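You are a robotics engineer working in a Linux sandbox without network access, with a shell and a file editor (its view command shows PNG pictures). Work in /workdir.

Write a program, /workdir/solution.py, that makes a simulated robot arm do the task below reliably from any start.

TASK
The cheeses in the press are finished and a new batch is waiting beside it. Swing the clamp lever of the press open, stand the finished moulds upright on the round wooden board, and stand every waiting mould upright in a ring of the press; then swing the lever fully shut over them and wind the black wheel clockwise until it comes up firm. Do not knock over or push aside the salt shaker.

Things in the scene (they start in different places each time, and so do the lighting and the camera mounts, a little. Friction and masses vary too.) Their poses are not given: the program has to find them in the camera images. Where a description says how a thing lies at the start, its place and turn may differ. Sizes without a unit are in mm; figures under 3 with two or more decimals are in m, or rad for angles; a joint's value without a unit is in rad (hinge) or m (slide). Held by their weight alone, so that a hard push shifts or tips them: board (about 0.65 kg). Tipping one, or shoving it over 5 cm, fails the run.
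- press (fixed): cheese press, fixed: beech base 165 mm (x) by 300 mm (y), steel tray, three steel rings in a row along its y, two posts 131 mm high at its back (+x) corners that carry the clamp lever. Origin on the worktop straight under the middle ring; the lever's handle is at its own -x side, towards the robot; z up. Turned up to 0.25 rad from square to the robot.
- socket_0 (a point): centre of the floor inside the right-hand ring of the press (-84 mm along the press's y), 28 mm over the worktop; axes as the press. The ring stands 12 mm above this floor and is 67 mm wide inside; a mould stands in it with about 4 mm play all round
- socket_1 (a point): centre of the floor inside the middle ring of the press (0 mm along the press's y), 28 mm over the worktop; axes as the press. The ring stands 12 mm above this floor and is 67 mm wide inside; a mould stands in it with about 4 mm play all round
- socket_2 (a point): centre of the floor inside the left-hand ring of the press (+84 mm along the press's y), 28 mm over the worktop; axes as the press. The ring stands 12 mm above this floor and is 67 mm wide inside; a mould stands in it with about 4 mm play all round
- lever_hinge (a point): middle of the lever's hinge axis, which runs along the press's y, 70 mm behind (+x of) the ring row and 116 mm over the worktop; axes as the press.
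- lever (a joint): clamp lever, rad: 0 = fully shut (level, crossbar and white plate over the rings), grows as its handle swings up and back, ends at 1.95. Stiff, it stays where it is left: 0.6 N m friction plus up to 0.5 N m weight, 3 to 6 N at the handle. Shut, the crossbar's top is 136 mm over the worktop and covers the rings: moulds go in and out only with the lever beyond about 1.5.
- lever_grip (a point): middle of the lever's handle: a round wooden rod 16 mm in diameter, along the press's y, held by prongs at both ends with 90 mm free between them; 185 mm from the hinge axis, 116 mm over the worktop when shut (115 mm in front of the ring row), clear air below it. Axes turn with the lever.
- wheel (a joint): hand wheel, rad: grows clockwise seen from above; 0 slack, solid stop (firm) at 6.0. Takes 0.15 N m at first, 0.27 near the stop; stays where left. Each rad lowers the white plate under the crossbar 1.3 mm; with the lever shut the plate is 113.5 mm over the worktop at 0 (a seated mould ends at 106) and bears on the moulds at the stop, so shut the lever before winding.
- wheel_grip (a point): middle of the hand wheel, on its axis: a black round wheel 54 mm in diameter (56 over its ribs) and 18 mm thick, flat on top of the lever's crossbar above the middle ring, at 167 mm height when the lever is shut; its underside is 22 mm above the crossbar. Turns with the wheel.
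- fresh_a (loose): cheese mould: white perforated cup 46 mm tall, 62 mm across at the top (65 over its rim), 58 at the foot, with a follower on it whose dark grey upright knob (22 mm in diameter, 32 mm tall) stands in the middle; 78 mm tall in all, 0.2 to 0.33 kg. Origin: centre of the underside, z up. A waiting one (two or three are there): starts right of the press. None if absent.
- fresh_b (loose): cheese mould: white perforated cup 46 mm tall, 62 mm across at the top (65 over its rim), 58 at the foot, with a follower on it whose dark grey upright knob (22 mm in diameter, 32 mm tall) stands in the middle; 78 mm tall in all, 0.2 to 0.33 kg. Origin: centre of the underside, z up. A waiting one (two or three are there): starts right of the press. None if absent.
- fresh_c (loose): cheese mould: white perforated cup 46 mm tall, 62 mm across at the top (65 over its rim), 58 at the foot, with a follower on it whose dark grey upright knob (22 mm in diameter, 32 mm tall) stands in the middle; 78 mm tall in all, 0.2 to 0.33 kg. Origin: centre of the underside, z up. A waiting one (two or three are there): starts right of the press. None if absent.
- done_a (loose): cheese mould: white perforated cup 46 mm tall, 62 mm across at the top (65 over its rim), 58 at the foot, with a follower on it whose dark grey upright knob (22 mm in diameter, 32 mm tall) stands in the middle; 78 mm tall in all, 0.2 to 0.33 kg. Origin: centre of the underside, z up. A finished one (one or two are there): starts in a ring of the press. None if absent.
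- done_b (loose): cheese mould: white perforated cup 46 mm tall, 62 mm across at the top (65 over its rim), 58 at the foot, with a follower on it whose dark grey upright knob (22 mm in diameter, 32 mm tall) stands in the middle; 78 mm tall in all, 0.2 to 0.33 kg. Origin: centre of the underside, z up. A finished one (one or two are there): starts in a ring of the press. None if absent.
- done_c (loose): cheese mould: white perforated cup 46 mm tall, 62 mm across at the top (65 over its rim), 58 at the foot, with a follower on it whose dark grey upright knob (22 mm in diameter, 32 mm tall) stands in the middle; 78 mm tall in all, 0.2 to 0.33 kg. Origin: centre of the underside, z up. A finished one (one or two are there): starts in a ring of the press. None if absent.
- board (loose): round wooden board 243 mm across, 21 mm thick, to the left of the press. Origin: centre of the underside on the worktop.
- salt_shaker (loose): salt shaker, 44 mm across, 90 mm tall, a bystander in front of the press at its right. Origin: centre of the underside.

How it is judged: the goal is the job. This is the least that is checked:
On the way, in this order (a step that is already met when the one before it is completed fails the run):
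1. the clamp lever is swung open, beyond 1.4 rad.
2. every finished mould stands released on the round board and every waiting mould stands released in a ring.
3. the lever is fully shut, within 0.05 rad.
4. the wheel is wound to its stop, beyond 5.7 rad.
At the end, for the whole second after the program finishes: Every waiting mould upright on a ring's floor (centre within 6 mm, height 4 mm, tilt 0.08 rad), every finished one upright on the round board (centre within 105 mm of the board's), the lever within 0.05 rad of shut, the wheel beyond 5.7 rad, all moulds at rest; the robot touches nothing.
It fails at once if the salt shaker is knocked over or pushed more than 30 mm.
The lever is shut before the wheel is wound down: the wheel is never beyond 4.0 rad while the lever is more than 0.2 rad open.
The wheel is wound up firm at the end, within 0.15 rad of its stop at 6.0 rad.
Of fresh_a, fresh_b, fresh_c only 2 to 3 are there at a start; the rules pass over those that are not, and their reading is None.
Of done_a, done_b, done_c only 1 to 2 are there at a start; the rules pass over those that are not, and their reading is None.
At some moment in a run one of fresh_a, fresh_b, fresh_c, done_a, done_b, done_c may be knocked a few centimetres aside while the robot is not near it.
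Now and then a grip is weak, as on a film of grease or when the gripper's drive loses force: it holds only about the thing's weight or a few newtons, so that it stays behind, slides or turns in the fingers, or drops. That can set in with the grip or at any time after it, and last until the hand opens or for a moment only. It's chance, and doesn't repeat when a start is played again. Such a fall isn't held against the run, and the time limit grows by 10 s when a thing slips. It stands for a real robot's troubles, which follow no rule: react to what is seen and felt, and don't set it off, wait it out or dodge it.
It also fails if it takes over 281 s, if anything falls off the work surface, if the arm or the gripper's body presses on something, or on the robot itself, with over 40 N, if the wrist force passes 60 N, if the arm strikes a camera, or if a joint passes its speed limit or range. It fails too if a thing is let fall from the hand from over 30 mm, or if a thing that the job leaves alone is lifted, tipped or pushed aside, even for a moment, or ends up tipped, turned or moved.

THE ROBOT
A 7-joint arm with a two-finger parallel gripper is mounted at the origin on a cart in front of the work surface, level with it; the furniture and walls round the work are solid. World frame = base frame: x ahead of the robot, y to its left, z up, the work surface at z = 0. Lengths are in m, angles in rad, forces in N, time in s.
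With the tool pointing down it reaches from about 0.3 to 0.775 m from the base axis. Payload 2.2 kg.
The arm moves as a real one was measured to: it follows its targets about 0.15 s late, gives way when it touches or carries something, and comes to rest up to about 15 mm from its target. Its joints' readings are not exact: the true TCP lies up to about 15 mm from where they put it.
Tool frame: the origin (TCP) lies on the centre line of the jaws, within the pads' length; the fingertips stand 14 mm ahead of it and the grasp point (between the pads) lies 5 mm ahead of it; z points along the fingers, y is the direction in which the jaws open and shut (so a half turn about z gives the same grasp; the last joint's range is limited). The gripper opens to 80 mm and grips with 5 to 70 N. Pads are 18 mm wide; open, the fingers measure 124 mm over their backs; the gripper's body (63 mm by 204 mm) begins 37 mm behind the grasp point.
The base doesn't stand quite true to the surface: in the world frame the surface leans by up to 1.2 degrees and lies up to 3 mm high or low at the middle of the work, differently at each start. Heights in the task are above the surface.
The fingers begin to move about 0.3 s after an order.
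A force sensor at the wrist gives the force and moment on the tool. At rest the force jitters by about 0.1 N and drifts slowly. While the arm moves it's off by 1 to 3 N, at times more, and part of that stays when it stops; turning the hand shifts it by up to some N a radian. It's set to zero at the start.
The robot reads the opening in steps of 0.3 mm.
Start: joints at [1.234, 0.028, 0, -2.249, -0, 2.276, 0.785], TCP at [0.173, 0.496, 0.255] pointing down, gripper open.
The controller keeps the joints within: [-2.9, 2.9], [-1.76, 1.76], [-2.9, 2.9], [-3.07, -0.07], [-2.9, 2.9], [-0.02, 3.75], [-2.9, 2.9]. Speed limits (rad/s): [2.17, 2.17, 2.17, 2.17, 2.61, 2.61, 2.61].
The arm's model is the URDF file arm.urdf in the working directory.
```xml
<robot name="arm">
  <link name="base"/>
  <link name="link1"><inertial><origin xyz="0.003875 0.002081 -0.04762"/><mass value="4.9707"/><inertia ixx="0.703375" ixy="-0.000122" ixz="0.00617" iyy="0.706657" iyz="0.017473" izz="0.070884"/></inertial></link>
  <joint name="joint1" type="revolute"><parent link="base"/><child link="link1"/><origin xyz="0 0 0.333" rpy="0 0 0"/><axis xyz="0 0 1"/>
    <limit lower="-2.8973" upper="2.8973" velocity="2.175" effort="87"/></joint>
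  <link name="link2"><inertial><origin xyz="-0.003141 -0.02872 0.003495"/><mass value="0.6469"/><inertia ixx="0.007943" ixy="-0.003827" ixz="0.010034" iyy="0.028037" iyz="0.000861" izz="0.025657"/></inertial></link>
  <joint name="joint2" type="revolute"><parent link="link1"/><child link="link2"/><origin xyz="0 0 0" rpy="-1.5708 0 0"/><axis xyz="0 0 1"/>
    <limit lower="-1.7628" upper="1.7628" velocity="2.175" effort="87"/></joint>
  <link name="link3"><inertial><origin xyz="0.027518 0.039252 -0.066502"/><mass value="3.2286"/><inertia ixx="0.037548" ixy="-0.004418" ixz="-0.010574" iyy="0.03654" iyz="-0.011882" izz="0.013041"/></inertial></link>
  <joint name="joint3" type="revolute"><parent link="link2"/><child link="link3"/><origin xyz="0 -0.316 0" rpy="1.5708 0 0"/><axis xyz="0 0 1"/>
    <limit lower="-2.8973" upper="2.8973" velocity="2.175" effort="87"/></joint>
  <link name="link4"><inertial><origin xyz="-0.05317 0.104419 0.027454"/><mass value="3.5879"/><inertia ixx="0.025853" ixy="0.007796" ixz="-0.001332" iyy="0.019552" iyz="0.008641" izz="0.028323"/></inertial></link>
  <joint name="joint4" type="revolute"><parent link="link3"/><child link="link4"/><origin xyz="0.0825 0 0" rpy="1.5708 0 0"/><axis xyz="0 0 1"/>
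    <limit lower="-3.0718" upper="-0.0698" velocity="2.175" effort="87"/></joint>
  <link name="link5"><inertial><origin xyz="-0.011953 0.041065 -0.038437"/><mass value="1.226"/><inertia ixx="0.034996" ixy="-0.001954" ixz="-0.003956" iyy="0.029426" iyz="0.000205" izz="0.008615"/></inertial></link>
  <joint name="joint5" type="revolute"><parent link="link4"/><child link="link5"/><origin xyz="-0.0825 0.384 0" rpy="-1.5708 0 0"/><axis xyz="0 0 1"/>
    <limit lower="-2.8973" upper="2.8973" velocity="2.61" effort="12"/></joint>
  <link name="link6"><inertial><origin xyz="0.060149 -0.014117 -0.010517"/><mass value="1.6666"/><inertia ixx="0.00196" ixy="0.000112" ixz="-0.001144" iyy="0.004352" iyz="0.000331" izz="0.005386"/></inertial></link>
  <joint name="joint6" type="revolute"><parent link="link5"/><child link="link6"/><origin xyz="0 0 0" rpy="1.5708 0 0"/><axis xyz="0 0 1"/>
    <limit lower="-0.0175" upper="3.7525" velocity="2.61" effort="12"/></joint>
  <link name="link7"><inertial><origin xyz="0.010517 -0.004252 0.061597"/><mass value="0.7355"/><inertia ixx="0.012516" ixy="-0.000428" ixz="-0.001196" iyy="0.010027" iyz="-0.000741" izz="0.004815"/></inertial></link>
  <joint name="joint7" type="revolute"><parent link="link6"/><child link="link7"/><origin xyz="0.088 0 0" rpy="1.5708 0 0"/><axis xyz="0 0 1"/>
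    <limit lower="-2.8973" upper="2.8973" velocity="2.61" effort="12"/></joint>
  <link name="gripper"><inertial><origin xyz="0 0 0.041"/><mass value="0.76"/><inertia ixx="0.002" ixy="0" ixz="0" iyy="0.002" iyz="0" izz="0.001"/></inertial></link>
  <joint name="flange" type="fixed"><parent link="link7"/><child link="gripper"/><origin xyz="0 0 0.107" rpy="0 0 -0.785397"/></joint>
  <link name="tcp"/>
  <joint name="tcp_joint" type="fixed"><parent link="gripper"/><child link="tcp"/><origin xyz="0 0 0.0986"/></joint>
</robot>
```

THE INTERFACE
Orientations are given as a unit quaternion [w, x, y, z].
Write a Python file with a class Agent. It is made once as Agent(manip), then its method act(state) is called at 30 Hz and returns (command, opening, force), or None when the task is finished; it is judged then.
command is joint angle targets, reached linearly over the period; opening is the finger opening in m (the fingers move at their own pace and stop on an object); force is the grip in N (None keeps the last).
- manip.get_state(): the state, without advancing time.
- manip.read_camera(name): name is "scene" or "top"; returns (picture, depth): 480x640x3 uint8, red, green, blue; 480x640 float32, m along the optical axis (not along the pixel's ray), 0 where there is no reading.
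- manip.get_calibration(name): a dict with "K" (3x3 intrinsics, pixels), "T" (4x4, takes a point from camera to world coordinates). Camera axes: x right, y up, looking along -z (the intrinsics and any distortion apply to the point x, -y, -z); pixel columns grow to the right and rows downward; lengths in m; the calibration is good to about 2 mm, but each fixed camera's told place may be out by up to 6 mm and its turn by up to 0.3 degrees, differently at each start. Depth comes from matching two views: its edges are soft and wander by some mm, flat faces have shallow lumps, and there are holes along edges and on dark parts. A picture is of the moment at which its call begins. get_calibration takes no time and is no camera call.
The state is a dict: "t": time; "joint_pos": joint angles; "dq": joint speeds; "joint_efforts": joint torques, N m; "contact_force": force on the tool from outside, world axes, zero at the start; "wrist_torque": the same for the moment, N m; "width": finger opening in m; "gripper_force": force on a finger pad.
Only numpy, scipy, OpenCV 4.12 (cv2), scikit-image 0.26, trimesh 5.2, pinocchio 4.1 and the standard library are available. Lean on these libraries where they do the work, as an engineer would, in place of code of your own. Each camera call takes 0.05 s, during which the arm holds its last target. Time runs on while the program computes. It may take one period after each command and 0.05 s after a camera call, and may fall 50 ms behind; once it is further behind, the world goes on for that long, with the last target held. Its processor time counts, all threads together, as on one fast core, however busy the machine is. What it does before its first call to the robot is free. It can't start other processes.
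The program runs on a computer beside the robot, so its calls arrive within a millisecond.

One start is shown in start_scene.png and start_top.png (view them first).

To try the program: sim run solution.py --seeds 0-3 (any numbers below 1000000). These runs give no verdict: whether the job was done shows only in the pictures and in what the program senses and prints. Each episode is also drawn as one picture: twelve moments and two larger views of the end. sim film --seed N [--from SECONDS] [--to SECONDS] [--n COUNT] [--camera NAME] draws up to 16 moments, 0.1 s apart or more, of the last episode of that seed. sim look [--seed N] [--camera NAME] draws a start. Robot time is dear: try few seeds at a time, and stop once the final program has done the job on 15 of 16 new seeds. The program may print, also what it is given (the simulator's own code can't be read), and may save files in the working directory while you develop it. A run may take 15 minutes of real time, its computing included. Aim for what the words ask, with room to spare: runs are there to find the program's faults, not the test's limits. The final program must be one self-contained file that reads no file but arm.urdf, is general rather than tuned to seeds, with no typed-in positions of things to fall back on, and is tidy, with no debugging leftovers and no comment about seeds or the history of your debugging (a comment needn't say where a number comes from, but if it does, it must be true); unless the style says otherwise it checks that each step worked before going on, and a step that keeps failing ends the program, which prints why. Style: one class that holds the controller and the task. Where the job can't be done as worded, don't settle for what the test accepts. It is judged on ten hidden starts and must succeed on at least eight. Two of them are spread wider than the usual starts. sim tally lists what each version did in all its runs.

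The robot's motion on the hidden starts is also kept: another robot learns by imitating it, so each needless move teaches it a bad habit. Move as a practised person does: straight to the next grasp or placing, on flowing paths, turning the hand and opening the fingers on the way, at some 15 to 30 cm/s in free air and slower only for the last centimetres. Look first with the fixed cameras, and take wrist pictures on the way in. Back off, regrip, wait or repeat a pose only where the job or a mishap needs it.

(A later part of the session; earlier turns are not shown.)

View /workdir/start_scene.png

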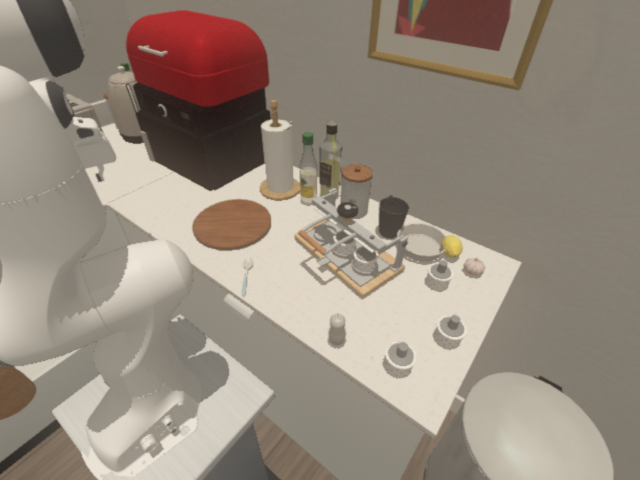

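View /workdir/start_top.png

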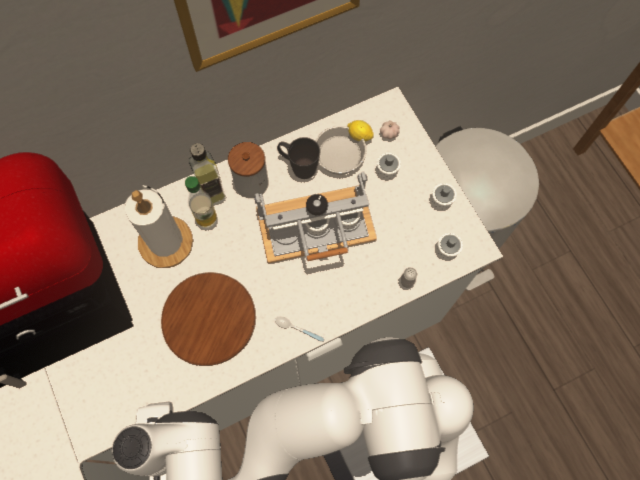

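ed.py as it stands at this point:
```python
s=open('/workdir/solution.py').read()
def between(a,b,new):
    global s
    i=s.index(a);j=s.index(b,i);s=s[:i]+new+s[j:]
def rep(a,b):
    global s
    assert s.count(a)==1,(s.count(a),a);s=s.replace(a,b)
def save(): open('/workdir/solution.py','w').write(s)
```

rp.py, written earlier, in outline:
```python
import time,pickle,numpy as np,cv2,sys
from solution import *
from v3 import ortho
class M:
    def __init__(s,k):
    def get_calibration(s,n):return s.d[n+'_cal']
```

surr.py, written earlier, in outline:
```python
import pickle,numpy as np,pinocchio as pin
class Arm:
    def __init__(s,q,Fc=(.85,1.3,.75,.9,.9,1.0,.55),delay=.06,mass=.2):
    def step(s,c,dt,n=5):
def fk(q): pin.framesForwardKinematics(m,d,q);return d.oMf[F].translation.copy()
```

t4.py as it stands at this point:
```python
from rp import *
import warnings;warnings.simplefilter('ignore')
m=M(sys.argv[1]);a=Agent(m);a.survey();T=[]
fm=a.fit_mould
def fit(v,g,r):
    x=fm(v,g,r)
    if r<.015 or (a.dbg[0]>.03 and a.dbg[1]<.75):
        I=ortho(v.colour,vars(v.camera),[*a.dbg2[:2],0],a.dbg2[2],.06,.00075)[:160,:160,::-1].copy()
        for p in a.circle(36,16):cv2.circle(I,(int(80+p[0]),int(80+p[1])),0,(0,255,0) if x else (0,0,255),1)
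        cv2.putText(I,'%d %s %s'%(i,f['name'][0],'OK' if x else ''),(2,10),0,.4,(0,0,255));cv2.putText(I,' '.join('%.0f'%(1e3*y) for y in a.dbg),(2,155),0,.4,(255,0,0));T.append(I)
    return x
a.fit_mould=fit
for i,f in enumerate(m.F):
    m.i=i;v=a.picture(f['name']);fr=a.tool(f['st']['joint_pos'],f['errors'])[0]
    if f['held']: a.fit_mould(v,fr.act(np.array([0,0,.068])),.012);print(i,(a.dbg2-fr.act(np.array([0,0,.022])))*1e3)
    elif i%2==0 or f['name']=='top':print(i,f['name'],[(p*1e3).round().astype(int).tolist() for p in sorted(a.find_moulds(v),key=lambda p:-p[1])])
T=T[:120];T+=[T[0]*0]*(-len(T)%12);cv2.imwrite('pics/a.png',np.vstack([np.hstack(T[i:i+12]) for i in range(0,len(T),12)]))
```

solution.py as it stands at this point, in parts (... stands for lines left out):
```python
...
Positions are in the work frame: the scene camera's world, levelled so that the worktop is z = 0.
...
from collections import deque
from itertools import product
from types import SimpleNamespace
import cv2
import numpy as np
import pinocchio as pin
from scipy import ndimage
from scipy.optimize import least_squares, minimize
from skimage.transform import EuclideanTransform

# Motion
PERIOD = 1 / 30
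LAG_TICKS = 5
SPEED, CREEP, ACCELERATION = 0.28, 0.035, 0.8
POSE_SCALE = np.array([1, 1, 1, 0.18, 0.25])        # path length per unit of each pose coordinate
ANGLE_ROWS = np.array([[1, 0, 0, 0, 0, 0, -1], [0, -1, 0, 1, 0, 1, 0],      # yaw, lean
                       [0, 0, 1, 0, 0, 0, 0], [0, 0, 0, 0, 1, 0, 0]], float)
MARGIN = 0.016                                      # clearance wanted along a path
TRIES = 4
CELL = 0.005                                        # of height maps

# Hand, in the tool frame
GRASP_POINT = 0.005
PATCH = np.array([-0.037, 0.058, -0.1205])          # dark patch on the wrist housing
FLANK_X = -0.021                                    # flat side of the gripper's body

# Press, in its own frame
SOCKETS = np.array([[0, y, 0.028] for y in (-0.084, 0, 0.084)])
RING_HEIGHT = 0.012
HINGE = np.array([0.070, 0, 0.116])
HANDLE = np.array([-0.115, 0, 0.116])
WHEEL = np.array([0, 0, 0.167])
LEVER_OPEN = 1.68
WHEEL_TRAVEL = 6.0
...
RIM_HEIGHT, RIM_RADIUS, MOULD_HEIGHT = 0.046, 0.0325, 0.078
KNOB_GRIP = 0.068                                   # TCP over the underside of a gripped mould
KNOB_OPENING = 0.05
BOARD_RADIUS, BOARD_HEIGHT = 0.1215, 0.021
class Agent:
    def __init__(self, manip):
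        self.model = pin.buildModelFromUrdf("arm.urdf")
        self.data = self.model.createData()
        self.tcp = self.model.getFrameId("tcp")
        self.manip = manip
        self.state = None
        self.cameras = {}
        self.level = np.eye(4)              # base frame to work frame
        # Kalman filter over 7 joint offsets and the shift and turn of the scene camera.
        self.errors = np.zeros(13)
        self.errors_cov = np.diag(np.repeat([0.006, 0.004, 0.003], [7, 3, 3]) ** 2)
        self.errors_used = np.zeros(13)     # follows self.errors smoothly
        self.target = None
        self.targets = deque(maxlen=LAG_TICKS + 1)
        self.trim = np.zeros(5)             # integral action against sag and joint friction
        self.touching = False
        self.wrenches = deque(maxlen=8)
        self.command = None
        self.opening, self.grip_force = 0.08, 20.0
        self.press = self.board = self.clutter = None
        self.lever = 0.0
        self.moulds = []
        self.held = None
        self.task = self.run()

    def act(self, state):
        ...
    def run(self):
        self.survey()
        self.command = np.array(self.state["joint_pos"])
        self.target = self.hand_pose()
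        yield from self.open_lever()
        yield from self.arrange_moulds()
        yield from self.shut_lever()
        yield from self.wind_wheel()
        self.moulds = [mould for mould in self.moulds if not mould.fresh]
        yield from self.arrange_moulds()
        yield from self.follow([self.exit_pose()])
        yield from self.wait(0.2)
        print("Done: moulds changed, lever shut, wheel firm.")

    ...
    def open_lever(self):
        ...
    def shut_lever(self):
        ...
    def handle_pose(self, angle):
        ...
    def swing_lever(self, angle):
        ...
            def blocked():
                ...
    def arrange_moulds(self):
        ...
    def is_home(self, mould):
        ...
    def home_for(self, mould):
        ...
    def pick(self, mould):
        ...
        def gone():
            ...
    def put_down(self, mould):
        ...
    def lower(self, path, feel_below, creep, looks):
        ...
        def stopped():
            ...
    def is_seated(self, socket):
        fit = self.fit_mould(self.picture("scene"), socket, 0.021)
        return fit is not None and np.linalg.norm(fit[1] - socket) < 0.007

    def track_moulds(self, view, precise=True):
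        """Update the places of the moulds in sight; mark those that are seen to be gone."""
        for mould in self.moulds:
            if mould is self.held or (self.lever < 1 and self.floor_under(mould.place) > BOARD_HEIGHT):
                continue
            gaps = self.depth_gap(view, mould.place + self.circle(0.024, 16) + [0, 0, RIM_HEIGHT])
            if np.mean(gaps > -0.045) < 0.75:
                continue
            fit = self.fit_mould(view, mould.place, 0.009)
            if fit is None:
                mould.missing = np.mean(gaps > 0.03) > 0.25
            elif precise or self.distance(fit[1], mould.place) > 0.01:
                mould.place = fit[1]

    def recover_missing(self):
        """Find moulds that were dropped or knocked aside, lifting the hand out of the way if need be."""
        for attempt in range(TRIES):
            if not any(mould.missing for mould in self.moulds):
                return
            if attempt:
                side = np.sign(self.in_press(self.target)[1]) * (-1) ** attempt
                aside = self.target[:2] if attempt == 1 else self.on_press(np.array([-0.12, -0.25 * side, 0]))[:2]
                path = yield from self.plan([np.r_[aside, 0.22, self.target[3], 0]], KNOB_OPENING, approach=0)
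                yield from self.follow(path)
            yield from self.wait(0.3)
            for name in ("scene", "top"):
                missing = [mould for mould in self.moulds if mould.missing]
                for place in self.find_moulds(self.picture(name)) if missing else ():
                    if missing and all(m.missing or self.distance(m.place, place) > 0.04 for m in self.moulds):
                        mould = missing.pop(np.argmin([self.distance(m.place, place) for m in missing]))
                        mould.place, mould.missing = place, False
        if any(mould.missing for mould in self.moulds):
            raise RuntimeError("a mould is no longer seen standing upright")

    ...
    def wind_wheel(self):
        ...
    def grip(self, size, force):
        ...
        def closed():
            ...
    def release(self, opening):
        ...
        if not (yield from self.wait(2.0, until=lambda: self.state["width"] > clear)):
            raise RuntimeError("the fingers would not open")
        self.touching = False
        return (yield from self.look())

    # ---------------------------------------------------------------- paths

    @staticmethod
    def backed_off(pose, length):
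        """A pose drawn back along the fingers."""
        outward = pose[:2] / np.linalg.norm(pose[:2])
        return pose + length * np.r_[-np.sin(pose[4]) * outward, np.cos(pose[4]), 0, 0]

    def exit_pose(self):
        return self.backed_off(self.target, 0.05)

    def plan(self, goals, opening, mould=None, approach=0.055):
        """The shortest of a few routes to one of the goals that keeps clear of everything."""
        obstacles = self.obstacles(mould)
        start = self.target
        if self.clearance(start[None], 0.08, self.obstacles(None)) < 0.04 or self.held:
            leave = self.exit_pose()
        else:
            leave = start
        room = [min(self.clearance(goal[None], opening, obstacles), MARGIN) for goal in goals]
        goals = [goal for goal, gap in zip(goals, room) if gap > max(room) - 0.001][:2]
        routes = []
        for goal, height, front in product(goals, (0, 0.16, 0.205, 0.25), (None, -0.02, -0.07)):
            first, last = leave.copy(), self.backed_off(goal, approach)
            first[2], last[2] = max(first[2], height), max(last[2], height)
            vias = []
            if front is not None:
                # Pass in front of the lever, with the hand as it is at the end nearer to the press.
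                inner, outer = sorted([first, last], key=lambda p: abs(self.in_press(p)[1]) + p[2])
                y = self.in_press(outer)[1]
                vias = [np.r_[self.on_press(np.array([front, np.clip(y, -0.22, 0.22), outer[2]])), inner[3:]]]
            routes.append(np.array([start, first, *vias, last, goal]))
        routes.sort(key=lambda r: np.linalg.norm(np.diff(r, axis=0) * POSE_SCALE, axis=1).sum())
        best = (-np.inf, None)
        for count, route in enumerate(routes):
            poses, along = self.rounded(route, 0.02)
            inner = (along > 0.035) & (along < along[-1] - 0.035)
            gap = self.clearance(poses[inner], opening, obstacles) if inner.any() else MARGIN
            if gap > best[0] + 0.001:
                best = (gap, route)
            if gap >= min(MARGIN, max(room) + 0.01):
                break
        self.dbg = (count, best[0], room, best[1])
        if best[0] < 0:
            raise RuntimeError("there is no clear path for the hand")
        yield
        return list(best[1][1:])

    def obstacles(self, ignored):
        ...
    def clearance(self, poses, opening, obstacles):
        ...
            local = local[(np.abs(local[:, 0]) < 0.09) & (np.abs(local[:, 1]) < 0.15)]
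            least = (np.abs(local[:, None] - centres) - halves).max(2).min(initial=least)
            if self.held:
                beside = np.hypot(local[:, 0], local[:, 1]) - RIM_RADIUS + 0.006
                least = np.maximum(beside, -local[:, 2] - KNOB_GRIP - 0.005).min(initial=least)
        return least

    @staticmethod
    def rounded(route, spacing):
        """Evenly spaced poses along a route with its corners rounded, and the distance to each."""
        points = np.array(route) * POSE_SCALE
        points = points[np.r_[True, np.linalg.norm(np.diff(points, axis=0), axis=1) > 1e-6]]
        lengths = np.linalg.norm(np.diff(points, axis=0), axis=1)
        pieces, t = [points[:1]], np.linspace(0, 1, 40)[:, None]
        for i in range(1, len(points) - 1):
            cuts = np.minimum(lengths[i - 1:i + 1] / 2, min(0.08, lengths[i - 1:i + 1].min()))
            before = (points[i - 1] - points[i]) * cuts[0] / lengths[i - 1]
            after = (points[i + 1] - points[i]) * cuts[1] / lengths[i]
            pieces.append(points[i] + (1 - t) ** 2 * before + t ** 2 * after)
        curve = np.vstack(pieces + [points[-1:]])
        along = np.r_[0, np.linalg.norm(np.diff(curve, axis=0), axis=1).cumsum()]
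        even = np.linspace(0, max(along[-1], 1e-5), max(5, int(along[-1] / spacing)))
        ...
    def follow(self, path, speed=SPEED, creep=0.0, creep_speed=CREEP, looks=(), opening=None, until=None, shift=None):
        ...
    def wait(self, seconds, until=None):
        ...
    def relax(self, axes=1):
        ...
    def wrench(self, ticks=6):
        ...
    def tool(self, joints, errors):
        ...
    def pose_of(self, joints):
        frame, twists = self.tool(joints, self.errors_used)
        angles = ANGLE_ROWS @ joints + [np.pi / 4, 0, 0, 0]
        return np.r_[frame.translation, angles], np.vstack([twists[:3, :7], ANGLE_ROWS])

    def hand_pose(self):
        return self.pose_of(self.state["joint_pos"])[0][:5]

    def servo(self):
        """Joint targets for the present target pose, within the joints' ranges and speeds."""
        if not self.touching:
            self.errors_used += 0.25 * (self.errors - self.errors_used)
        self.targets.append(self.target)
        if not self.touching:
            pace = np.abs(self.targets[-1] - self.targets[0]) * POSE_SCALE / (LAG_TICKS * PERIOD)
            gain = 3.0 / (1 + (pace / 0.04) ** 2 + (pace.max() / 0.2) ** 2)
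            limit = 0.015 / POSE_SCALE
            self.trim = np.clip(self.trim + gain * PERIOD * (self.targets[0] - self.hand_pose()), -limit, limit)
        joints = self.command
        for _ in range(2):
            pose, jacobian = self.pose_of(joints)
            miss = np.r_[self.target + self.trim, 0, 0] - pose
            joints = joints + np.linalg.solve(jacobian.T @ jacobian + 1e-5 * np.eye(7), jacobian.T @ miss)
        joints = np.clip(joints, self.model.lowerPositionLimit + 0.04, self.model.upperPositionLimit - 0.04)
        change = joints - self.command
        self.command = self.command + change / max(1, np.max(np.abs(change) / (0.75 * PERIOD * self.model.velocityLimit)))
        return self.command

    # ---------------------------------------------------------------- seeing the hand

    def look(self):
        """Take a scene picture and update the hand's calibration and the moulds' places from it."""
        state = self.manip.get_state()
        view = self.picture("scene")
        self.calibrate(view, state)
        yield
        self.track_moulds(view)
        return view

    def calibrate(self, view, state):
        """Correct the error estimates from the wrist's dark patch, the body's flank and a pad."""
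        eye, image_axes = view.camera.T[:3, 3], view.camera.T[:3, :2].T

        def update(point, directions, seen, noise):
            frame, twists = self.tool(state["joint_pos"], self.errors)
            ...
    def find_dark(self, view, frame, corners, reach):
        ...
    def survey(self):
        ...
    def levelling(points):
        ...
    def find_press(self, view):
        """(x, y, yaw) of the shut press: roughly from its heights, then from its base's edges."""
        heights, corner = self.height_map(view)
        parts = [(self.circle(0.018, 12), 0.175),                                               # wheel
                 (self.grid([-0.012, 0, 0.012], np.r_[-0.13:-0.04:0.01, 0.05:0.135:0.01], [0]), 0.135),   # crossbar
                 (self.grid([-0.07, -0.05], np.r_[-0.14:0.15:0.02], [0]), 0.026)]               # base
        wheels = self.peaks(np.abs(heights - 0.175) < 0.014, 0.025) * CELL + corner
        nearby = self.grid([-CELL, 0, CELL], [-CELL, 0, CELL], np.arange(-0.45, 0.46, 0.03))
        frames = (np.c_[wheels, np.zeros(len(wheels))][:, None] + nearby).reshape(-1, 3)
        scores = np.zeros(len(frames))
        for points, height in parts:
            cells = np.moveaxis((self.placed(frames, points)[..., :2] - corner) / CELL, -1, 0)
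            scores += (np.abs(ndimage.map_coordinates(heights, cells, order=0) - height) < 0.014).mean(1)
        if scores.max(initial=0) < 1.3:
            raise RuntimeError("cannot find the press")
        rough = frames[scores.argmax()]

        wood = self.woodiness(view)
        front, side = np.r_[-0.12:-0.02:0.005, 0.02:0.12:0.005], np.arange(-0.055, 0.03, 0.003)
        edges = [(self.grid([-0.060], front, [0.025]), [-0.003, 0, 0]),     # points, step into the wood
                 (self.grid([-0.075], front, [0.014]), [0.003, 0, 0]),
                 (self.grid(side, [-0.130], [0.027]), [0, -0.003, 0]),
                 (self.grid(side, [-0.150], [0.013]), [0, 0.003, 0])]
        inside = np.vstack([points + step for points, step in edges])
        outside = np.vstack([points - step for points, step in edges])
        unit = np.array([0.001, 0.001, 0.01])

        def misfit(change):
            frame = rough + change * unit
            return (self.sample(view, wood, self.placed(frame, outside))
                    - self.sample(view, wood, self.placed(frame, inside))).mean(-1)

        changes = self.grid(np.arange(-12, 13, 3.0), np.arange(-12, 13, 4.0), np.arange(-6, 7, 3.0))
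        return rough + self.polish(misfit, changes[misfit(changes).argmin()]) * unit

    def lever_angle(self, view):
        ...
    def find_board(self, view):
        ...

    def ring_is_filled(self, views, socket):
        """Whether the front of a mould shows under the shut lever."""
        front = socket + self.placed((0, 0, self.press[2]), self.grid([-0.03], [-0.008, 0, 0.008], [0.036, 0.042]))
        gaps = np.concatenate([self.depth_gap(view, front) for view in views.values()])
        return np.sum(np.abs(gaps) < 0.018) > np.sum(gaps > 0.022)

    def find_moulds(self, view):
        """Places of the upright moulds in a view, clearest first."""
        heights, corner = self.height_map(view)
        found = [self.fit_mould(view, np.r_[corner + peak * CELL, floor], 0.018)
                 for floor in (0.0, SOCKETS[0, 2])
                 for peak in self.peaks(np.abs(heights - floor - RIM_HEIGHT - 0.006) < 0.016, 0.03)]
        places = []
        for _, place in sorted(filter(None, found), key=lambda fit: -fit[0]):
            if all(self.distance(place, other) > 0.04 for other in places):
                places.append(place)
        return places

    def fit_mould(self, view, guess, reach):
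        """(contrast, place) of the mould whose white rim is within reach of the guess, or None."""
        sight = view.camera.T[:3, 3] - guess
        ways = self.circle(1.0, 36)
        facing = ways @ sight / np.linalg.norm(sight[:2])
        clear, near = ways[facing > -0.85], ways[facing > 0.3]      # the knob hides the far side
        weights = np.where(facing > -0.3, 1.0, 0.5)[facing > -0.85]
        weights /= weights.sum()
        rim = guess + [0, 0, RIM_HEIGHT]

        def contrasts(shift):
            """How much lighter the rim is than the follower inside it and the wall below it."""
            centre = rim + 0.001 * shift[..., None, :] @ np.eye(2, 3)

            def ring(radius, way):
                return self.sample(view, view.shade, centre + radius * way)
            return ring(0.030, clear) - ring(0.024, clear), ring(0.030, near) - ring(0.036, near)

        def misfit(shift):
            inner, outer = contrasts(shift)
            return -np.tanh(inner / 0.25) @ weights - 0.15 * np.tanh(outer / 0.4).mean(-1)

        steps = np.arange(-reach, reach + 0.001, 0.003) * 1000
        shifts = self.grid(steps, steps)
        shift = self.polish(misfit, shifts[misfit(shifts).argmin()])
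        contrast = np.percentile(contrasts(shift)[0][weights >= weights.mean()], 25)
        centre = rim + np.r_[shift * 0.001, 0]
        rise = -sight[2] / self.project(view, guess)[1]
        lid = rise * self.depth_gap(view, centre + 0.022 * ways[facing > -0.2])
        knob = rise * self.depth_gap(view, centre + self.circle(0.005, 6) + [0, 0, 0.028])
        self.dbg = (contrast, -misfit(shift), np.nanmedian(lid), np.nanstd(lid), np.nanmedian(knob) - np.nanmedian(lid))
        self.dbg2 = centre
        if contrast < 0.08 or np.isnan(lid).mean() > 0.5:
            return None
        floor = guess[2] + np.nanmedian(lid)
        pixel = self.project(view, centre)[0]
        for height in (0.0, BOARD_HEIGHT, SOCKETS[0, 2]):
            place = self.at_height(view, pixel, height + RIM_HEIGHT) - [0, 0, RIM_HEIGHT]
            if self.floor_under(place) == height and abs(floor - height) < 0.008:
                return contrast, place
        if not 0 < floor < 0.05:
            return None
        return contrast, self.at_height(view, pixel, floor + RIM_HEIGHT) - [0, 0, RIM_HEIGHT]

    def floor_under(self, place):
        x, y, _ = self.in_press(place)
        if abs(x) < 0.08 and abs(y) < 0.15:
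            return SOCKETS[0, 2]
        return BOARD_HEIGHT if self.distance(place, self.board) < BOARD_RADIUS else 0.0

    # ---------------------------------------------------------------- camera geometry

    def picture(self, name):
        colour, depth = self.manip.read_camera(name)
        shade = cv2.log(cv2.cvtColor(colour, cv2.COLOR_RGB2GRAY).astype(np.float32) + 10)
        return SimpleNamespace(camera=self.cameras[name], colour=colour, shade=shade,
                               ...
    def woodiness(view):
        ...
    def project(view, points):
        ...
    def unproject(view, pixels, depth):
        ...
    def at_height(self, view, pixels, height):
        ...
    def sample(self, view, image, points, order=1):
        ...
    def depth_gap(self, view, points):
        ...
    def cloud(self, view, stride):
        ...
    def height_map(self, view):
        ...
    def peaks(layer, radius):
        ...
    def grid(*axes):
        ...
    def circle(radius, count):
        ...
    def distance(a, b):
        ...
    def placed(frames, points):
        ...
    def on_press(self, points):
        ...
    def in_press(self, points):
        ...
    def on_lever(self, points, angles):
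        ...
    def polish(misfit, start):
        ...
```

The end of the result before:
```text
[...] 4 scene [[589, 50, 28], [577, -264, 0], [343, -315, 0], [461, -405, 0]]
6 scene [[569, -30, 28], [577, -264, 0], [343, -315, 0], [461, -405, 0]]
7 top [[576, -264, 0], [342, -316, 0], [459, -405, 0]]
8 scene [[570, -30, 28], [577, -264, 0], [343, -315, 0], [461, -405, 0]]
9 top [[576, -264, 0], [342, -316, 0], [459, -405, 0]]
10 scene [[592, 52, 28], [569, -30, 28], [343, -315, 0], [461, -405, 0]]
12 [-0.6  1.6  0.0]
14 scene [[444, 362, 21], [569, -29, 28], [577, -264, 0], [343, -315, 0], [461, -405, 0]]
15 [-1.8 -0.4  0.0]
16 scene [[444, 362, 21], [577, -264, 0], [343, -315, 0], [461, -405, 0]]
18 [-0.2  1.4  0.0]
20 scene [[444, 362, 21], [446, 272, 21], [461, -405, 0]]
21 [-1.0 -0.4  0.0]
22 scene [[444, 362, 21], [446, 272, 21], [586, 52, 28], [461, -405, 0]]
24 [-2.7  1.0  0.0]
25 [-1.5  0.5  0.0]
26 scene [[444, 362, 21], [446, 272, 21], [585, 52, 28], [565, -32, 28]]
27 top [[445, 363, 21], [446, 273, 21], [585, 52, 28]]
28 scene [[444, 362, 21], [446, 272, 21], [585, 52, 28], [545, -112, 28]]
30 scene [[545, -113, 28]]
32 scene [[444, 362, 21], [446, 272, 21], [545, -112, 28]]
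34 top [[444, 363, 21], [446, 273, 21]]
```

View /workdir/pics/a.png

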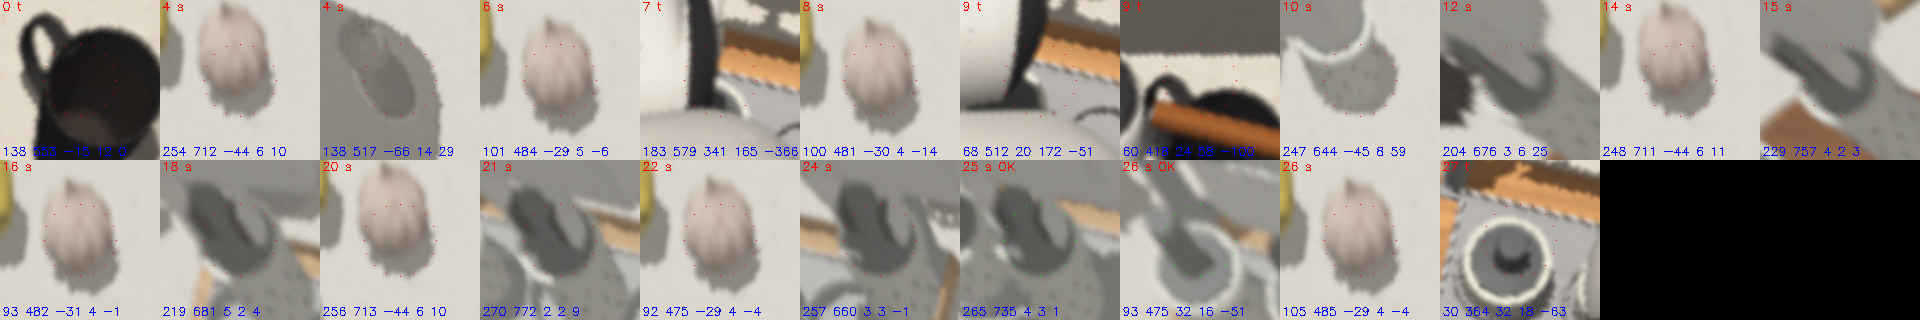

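```bash
cd /workdir; export OMP_NUM_THREADS=1 OPENBLAS_NUM_THREADS=1; python3 - <<'E'
from ed import *
between('    def find_moulds','    def floor_under','''    def find_moulds(self, view):
        """Places of the upright moulds in a view, clearest first."""
        heights, corner = self.height_map(view)
        found = []
        for floor in (0.0, SOCKETS[0, 2]):
            likely = self.cover(np.abs(heights - floor - RIM_HEIGHT - 0.008) < 0.018, 0.03) > 0.3
            places = np.c_[corner + np.argwhere(likely) * CELL, np.full(likely.sum(), floor)]
            scores = np.zeros_like(heights)
            scores[likely] = self.rim_score(view, places)
            found += [(scores[tuple(peak)], self.fit_mould(view, np.r_[corner + peak * CELL, floor], 0.003))
                      for peak in self.peaks(scores, 0.35)]
        places = []
        for _, place in sorted(found, key=lambda fit: -fit[0]):
            if place is not None and all(self.distance(place, other) > 0.05 for other in places):
                places.append(place)
        return places

    def rim_score(self, view, places):
        """How clearly a white rim round a grey follower shows over each place, up to about 1."""
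        sight = view.camera.T[:3, 3] - places
        frames = np.stack([places[..., 0], places[..., 1], np.arctan2(sight[..., 1], sight[..., 0])], -1)
        ways = self.circle(1.0, 32)
        ways = ways[ways[:, 0] > -0.85]                 # the knob hides the far side
        near, weights = ways[:, 0] > 0.3, np.where(ways[:, 0] > -0.3, 1.0, 0.5)
        lift = places[..., None, :] * [0, 0, 1] + [0, 0, RIM_HEIGHT]
        follower, rim, wall = (self.sample(view, view.shade, self.placed(frames, ring) + lift)
                               for ring in (0.024 * ways, 0.030 * ways, 0.036 * ways[near]))
        return (np.tanh((rim - follower) / 0.25) @ weights / weights.sum()
                + 0.15 * np.tanh((rim[..., near] - wall) / 0.4).mean(-1))

    def fit_mould(self, view, guess, reach):
        """The place of the mould whose rim shows within reach of the guess, or None."""
        def misfit(shift):
            return -self.rim_score(view, guess + 0.001 * shift @ np.eye(2, 3))

        steps = np.arange(-reach, reach + 0.001, 0.003) * 1000
        shifts = self.grid(steps, steps)
        shift = shifts[misfit(shifts).argmin()]
        for step in (1.0, 0.3):
            shifts = shift + step * self.grid(range(-2, 3), range(-2, 3))
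            shift = shifts[misfit(shifts).argmin()]
        centre = guess + np.r_[0.001 * shift, RIM_HEIGHT]
        pixel, depth = self.project(view, centre)
        sight = view.camera.T[:3, 3] - centre
        ring = self.circle(0.022, 32)
        follower, knob = (-sight[2] / depth * self.depth_gap(view, centre + points)
                          for points in (ring[ring @ sight > 0], self.circle(0.005, 6) + [0, 0, 0.022]))
        follower = follower[np.isfinite(follower)]
        if misfit(shift) > -0.55 or len(follower) < 8 or follower.std() > 0.012:
            return None
        if np.sum(knob < np.median(follower) - 0.022) > 3:
            return None
        floor = guess[2] + np.median(follower) - 0.002
        for height in (0.0, BOARD_HEIGHT, SOCKETS[0, 2]):
            place = self.at_height(view, pixel, height + RIM_HEIGHT) - [0, 0, RIM_HEIGHT]
            if self.floor_under(place) == height and abs(floor - height) < max(0.007, 0.008 * depth):
                return place
        place = self.at_height(view, pixel, floor + RIM_HEIGHT) - [0, 0, RIM_HEIGHT]
        x, y, _ = self.in_press(place)
        on_an_edge = (abs(x) < 0.12 and abs(y) < 0.19) or self.distance(place, self.board) < BOARD_RADIUS + 0.04
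        return place if on_an_edge and 0 < floor < 0.05 else None

''')
between('    @staticmethod\n    def peaks','    # ------','''    @staticmethod
    def cover(layer, radius):
        """How much of each cell's surroundings a layer covers."""
        return cv2.GaussianBlur(layer.astype(np.float32), (0, 0), 0.6 * radius / CELL)

    @staticmethod
    def peaks(scores, least):
        return np.argwhere((scores > least) & (scores == cv2.dilate(scores, np.ones((7, 7)))))

''')
rep("self.peaks(np.abs(heights - 0.175) < 0.014, 0.025)","self.peaks(self.cover(np.abs(heights - 0.177) < 0.016, 0.025), 0.25)")
rep('''        fit = self.fit_mould(self.picture("scene"), socket, 0.021)
        return fit is not None and np.linalg.norm(fit[1] - socket) < 0.007''','''        place = self.fit_mould(self.picture("scene"), socket, 0.021)
        return place is not None and np.linalg.norm(place - socket) < 0.007''')
between("            fit = self.fit_mould(view, mould.place","    def recover_missing",'''            place = self.fit_mould(view, mould.place, 0.009)
            if place is None:
                mould.missing |= np.mean(gaps > 0.03) > 0.25
            elif precise or self.distance(place, mould.place) > 0.01:
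                mould.place = place

''')
between('    def servo','    # ------','''    def servo(self):
        """Joint targets that make the soft, sticky arm follow the target pose."""
        self.targets.append(self.target)
        lagging = self.targets[0] - self.hand_pose()
        if not self.touching:
            self.errors_used += 0.25 * (self.errors - self.errors_used)
            pace = np.linalg.norm((self.target - self.targets[0]) * POSE_SCALE) / (LAG_TICKS * PERIOD)
            limit = 0.012 / POSE_SCALE
            self.trim = np.clip(self.trim + KI * PERIOD * lagging / (1 + (pace / 0.15) ** 2), -limit, limit)
        for _ in range(2):
            pose, jacobian = self.pose_of(self.joints)
            inverse = np.linalg.solve(jacobian.T @ jacobian + 1e-5 * np.eye(7), jacobian.T)
            self.joints = self.in_range(self.joints + inverse @ (np.r_[self.target + self.trim, 0, 0] - pose))

        speeds = inverse[:, :5] @ (self.target - self.targets[-2]) / PERIOD
        self.accelerations += 0.6 * (np.clip((speeds - self.speeds) / PERIOD, -6, 6) - self.accelerations)
        self.speeds = speeds
        behind = inverse @ np.r_[lagging, -ANGLE_ROWS[2:] @ self.state["joint_pos"]] * (not self.touching)
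        flange = pin.computeFrameJacobian(self.model, self.data, self.joints, self.flange, pin.LOCAL_WORLD_ALIGNED)
        stiffness = np.diag(JOINT_STIFFNESS) + flange.T * FLANGE_STIFFNESS @ flange
        damping = np.diag(JOINT_DAMPING) + flange.T * FLANGE_DAMPING @ flange
        torques = (pin.rnea(self.model, self.data, self.joints, speeds, self.accelerations) + damping @ speeds
                   + JOINT_FRICTION * np.tanh((speeds + LAM * behind) / V0)
                   + flange[2] * (SAG_WEIGHT + (MOULD_WEIGHT if self.held else 0)))
        change = self.in_range(self.joints + np.linalg.solve(stiffness, torques)) - self.command
        self.command = self.command + change / max(1, np.max(np.abs(change) / (0.8 * PERIOD * self.model.velocityLimit)))
        return self.command

    def in_range(self, joints):
        return np.clip(joints, self.model.lowerPositionLimit + 0.04, self.model.upperPositionLimit - 0.04)

''')
rep("LAG_TICKS = 5","LAG_TICKS = 3\nKI, LAM, V0 = 2.0, 0.6, 0.02")
rep("# Hand, in the","""# How the arm follows its joint targets, fitted to its recorded motion
JOINT_STIFFNESS, FLANGE_STIFFNESS = np.array([40, 30, 50, 25, 35, 25, 10]), np.repeat([700, 14.5], 3)
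JOINT_DAMPING, FLANGE_DAMPING = np.array([4, 6, 5, 5, 3, 2, 1]), np.repeat([37, 2], 3)
JOINT_FRICTION = np.array([1.05, 0.95, 0.55, 0.85, 0.8, 0.95, 0.43])
SAG_WEIGHT, MOULD_WEIGHT = 2.5, 2.6

# Hand, in the""")
rep('''        self.data = self.model.createData()
''','''        self.model.gravity = pin.Motion.Zero()      # the arm carries its own weight
        self.data = self.model.createData()
        self.flange = self.model.getFrameId("gripper")
''')
rep("        self.command = None\n","        self.joints = self.command = None\n        self.speeds, self.accelerations = np.zeros(7), np.zeros(7)\n")
rep('''        self.command = np.array(self.state["joint_pos"])
        self.target = self.hand_pose()
''','''        self.joints = self.command = np.array(self.state["joint_pos"])
        self.target = self.hand_pose()
        self.targets.append(self.target)
''')
rep("inner = (along > 0.035) & (along < along[-1] - 0.035)","inner = (along > 0.045) & (along < along[-1] - 0.045)")
save()
E
cat > t4.py <<'E'
from rp import *
m=M(sys.argv[1]);a=Agent(m);a.survey()
for i,f in enumerate(m.F):
    m.i=i;v=a.picture(f['name']);t=time.time();r=a.find_moulds(v);print(i,f['name'],'%.2f'%(time.time()-t),[(p*1e3).round().astype(int).tolist() for p in sorted(r,key=lambda p:-p[1])])
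E
python3 t4.py -0.0199
cat > dry.py <<'E'
"""dry run of the paths on the fitted arm model"""
import sys,pickle,time,numpy as np,cv2,solution as S
from solution import *
from surr import Arm
np.set_printoptions(linewidth=220,suppress=True,precision=1,floatmode='fixed')
class M:
    def __init__(s,d):s.d=d
    def get_calibration(s,n):return s.d[n+'_cal']
    def read_camera(s,n):return s.d[n][0]
class A(Agent):
    def look(s):
        s.arm.step(s.command,.05);yield
    def track_moulds(s,*a,**k):pass
    def lever_angle(s,v): return Agent.lever_angle(s,v) if v else (LEVER_OPEN if s.lever<1 else 0)
    def grip(s,size,f):
        yield from s.wait(.55);s.w=size;s.E['grip'].append((s.hand_pose()-s.target)*1e3);return True
    def release(s,o):
        s.arm.load=0;yield from s.wait(.4);s.w=o;s.touching=False
    def lower(s,path,fb,creep,looks):
        s.arm.load=np.random.uniform(.2,.33)
        def u():
            s.touching=s.target[2]<fb and s.distance(s.target,path[-1])<.002
            return s.touching and s.hand_pose()[2]<path[-1][2]+.024
        yield from s.follow(path,creep=creep,looks=looks,until=u);s.E['place'].append((s.hand_pose()-s.targets[1])*1e3);s.target[2]-=.012;yield from s.wait(.4);return np.zeros(6)
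    def is_seated(s,x):return True
    def wind_wheel(s):yield
    def plan(s,*a,**k):
        t=time.process_time();g=Agent.plan(s,*a,**k);r=yield from g;s.P.append((s.dbg[0],round(s.dbg[1]*1e3),round(max(s.dbg[2])*1e3),round((time.process_time()-t)*1e3)));return r
def run(seed,**k):
    d=pickle.load(open(f'data/s{seed}.pkl','rb'));a=A(M(d));np.random.seed(seed);a.arm=Arm(d['st']['joint_pos'],np.array([1.07,.92,.57,.88,.9,.99,.445])*k.get('f',1),.07,.25);a.arm.Kx=np.repeat([680,14.3],3);a.w=.08;a.E=dict(grip=[],place=[]);a.P=[];a.tr=[];a.v=0;a.q4=0
    while 1:
        r=a.act(dict(t=a.arm.t,joint_pos=a.arm.q,contact_force=np.zeros(3),wrist_torque=np.zeros(3),width=a.w))
        if r is None:return a
        a.arm.step(r[0],1/30,3);a.tr.append(np.r_[a.target,a.held is not None]);a.v=max(a.v,(abs(a.arm.v)/a.model.velocityLimit).max());a.q4=min(a.q4,a.arm.q[3])
if __name__=='__main__':
  if sys.argv[1]=='tune':
    for S.KI,S.LAM,S.V0 in[(2,.6,.02),(2,0,.02),(1,1.2,.02),(2,1.5,.04),(3.5,.6,.02),(2,.4,.01)]:
      for f in(1,1.25):
        R=[run(s,f=f) for s in(0,1)]
        print(S.KI,S.LAM,S.V0,f,*[(k,np.sqrt((np.vstack([a.E[k] for a in R])**2).mean(0)),abs(np.vstack([a.E[k] for a in R])).max(0)[:3]) for k in('grip','place')],R[0].v)
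  else:
    T=[]
    for s in range(12):
        a=run(s);print(s,'%.1f v %.2f q4 %.2f'%(a.arm.t,a.v,a.q4),a.P);I=np.full((480,640,3),255,np.uint8);a.lever=LEVER_OPEN
        f=lambda p:(int(320-p[1]*620),int(530-p[0]*620));g=lambda p:(int(320-p[1]*620),int(490-p[2]*400))
        for p in a.obstacles(None):cv2.circle(I,f(p),1,(170,170,170),-1)
        for p,q in zip(a.tr,a.tr[1:]):
            for h in(f,g):cv2.line(I,h(p),h(q),(0,0,255) if p[5] else(255,0,0),1,cv2.LINE_AA)
        T.append(I)
    cv2.imwrite('pics/a.png',np.vstack([np.hstack(T[i:i+3]) for i in range(0,12,3)]))
E
time python3 dry.py tune | grep -v Done
```

```text
0 top 0.15 [[576, -264, 0], [342, -315, 0], [459, -405, 0]]
1 scene 0.13 [[577, -264, 0], [343, -315, 0], [461, -405, 0]]
2 scene 0.13 [[577, -264, 0], [343, -315, 0], [461, -405, 0]]
3 scene 0.14 [[577, -264, 0], [343, -315, 0], [461, -405, 0]]
4 scene 0.14 [[589, 50, 28], [577, -264, 0], [343, -315, 0], [461, -405, 0]]
5 scene 0.15 [[589, 51, 28], [577, -264, 0], [343, -315, 0], [461, -405, 0]]
6 scene 0.14 [[569, -30, 28], [577, -264, 0], [343, -315, 0], [461, -405, 0]]
7 top 0.14 [[576, -264, 0], [342, -315, 0], [459, -405, 0]]
8 scene 0.13 [[570, -30, 28], [577, -264, 0], [343, -315, 0], [461, -405, 0]]
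9 top 0.14 [[576, -264, 0], [342, -315, 0], [459, -405, 0]]
10 scene 0.12 [[592, 52, 28], [569, -30, 28], [343, -315, 0], [461, -405, 0]]
11 scene 0.15 [[592, 52, 28], [569, -30, 28], [577, -264, 0], [343, -315, 0], [461, -405, 0]]
12 scene 0.15 [[569, -30, 28], [577, -264, 0], [343, -315, 0], [461, -405, 0]]
13 scene 0.15 [[569, -30, 28], [577, -264, 0], [343, -315, 0], [461, -405, 0]]
14 scene 0.16 [[444, 362, 21], [569, -29, 28], [577, -264, 0], [343, -315, 0], [461, -405, 0]]
15 scene 0.15 [[444, 362, 21], [577, -264, 0], [343, -315, 0], [461, -405, 0]]
16 scene 0.16 [[444, 362, 21], [577, -264, 0], [343, -315, 0], [461, -405, 0]]
17 scene 0.15 [[444, 362, 21], [446, 272, 21], [344, -314, 0], [461, -405, 0]]
18 scene 0.16 [[444, 362, 21], [446, 272, 21], [343, -315, 0], [461, -405, 0]]
19 scene 0.15 [[444, 362, 21], [446, 272, 21], [343, -315, 0], [461, -405, 0]]
20 scene 0.13 [[444, 362, 21], [446, 272, 21], [461, -405, 0]]
21 scene 0.13 [[444, 362, 21], [446, 272, 21], [586, 52, 28], [461, -405, 0]]
22 scene 0.13 [[444, 362, 21], [446, 272, 21], [461, -405, 0]]
23 scene 0.15 [[444, 362, 21], [446, 272, 21], [586, 52, 28], [565, -32, 28]]
24 scene 0.15 [[444, 362, 21], [446, 272, 21], [586, 52, 28], [565, -32, 28]]
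25 scene 0.13 [[444, 362, 21], [446, 272, 21], [586, 52, 28], [565, -32, 28]]
26 scene 0.13 [[444, 362, 21], [446, 272, 21], [586, 52, 28], [565, -32, 28]]
27 top 0.18 [[445, 364, 21], [446, 273, 21], [585, 52, 28]]
28 scene 0.13 [[444, 362, 21], [446, 272, 21], [586, 52, 28], [545, -112, 28]]
29 scene 0.12 [[444, 362, 21], [446, 272, 21], [586, 52, 28], [545, -112, 28]]
30 scene 0.08 []
31 scene 0.11 [[444, 362, 21], [446, 272, 21]]
32 scene 0.12 [[444, 362, 21], [446, 272, 21]]
33 scene 0.13 [[444, 362, 21], [446, 272, 21]]
34 top 0.14 [[445, 364, 21], [446, 273, 21]]
Stopped at 38.1 s: there is no clear path for the hand
Stopped at 31.1 s: there is no clear path for the hand
2 0.6 0.02 1 ('grip', array([0.4, 0.5, 0.7, 5.3, 3.9]), array([0.9, 1.0, 1.1])) ('place', array([ 1.3,  2.8,  1.5, 11.0,  1.6]), array([2.0, 3.7, 2.8])) 0.6356826889766964
Stopped at 38.3 s: there is no clear path for the hand
Stopped at 31.2 s: there is no clear path for the hand
2 0.6 0.02 1.25 ('grip', array([0.7, 0.6, 0.9, 3.7, 3.1]), array([0.9, 0.9, 1.5])) ('place', array([0.9, 3.5, 1.0, 5.9, 4.0]), array([1.7, 4.2, 1.7])) 0.6318279470477505
Stopped at 38.1 s: there is no clear path for the hand
Stopped at 31.1 s: there is no clear path for the hand
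2 0 0.02 1 ('grip', array([0.4, 0.5, 0.7, 5.5, 3.8]), array([0.9, 1.0, 1.2])) ('place', array([ 1.3,  2.8,  1.5, 11.3,  1.6]), array([2.1, 3.7, 2.8])) 0.6346518911102791
Stopped at 38.3 s: there is no clear path for the hand
Stopped at 31.2 s: there is no clear path for the hand
2 0 0.02 1.25 ('grip', array([0.7, 0.6, 1.0, 4.2, 3.1]), array([1.0, 0.9, 1.5])) ('place', array([0.9, 3.5, 1.0, 5.9, 4.0]), array([1.5, 4.2, 1.7])) 0.6315207011377287
Stopped at 38.1 s: there is no clear path for the hand
Stopped at 31.2 s: there is no clear path for the hand
1 1.2 0.02 1 ('grip', array([0.4, 0.4, 0.7, 4.8, 3.1]), array([0.8, 0.7, 1.4])) ('place', array([1.1, 2.4, 1.6, 8.3, 1.4]), array([1.8, 3.2, 2.7])) 0.6352258621925232
Stopped at 38.2 s: there is no clear path for the hand
Stopped at 31.3 s: there is no clear path for the hand
1 1.2 0.02 1.25 ('grip', array([0.6, 1.0, 1.0, 3.8, 2.6]), array([1.0, 1.4, 1.5])) ('place', array([0.9, 3.4, 0.9, 3.9, 3.1]), array([2.0, 4.1, 1.6])) 0.6310508608943938
Stopped at 38.1 s: there is no clear path for the hand
Stopped at 31.1 s: there is no clear path for the hand
2 1.5 0.04 1 ('grip', array([0.5, 0.5, 0.7, 5.1, 4.1]), array([0.8, 1.0, 1.1])) ('place', array([ 1.3,  2.9,  1.5, 11.0,  1.4]), array([2.2, 3.8, 2.8])) 0.6332485752769843
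Stopped at 38.3 s: there is no clear path for the hand
Stopped at 31.2 s: there is no clear path for the hand
2 1.5 0.04 1.25 ('grip', array([0.9, 0.7, 0.9, 3.4, 3.9]), array([1.5, 1.1, 1.4])) ('place', array([0.9, 3.6, 1.1, 5.9, 4.3]), array([1.5, 4.5, 1.8])) 0.6319651043284088
Stopped at 38.2 s: there is no clear path for the hand
Stopped at 31.1 s: there is no clear path for the hand
3.5 0.6 0.02 1 ('grip', array([0.8, 0.5, 0.9, 3.3, 5.2]), array([1.2, 1.0, 1.6])) ('place', array([ 1.7,  3.2,  1.7, 11.7,  0.9]), array([2.6, 4.2, 3.0])) 0.6431558616901322
Stopped at 38.1 s: there is no clear path for the hand
Stopped at 31.2 s: there is no clear path for the hand
3.5 0.6 0.02 1.25 ('grip', array([0.7, 0.5, 0.9, 4.7, 3.9]), array([1.3, 0.9, 1.5])) ('place', array([ 0.9,  3.4,  1.0, 10.5,  4.1]), array([1.4, 4.0, 1.8])) 0.6372731066245823
Stopped at 38.1 s: there is no clear path for the hand
Stopped at 31.1 s: there is no clear path for the hand
2 0.4 0.01 1 ('grip', array([0.6, 0.5, 0.7, 5.0, 3.8]), array([1.2, 1.0, 1.2])) ('place', array([ 1.3,  2.8,  1.5, 10.8,  1.8]), array([1.8, 3.5, 2.8])) 0.6378350147385523
Stopped at 38.3 s: there is no clear path for the hand
Stopped at 31.2 s: there is no clear path for the hand
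2 0.4 0.01 1.25 ('grip', array([0.6, 0.5, 1.0, 3.5, 2.9]), array([0.8, 0.8, 1.4])) ('place', array([1.1, 3.4, 1.0, 5.8, 4.1]), array([2.2, 4.2, 1.6])) 0.6329042872378505

real	1m24.302s
user	1m20.975s
sys	0m2.862s
```

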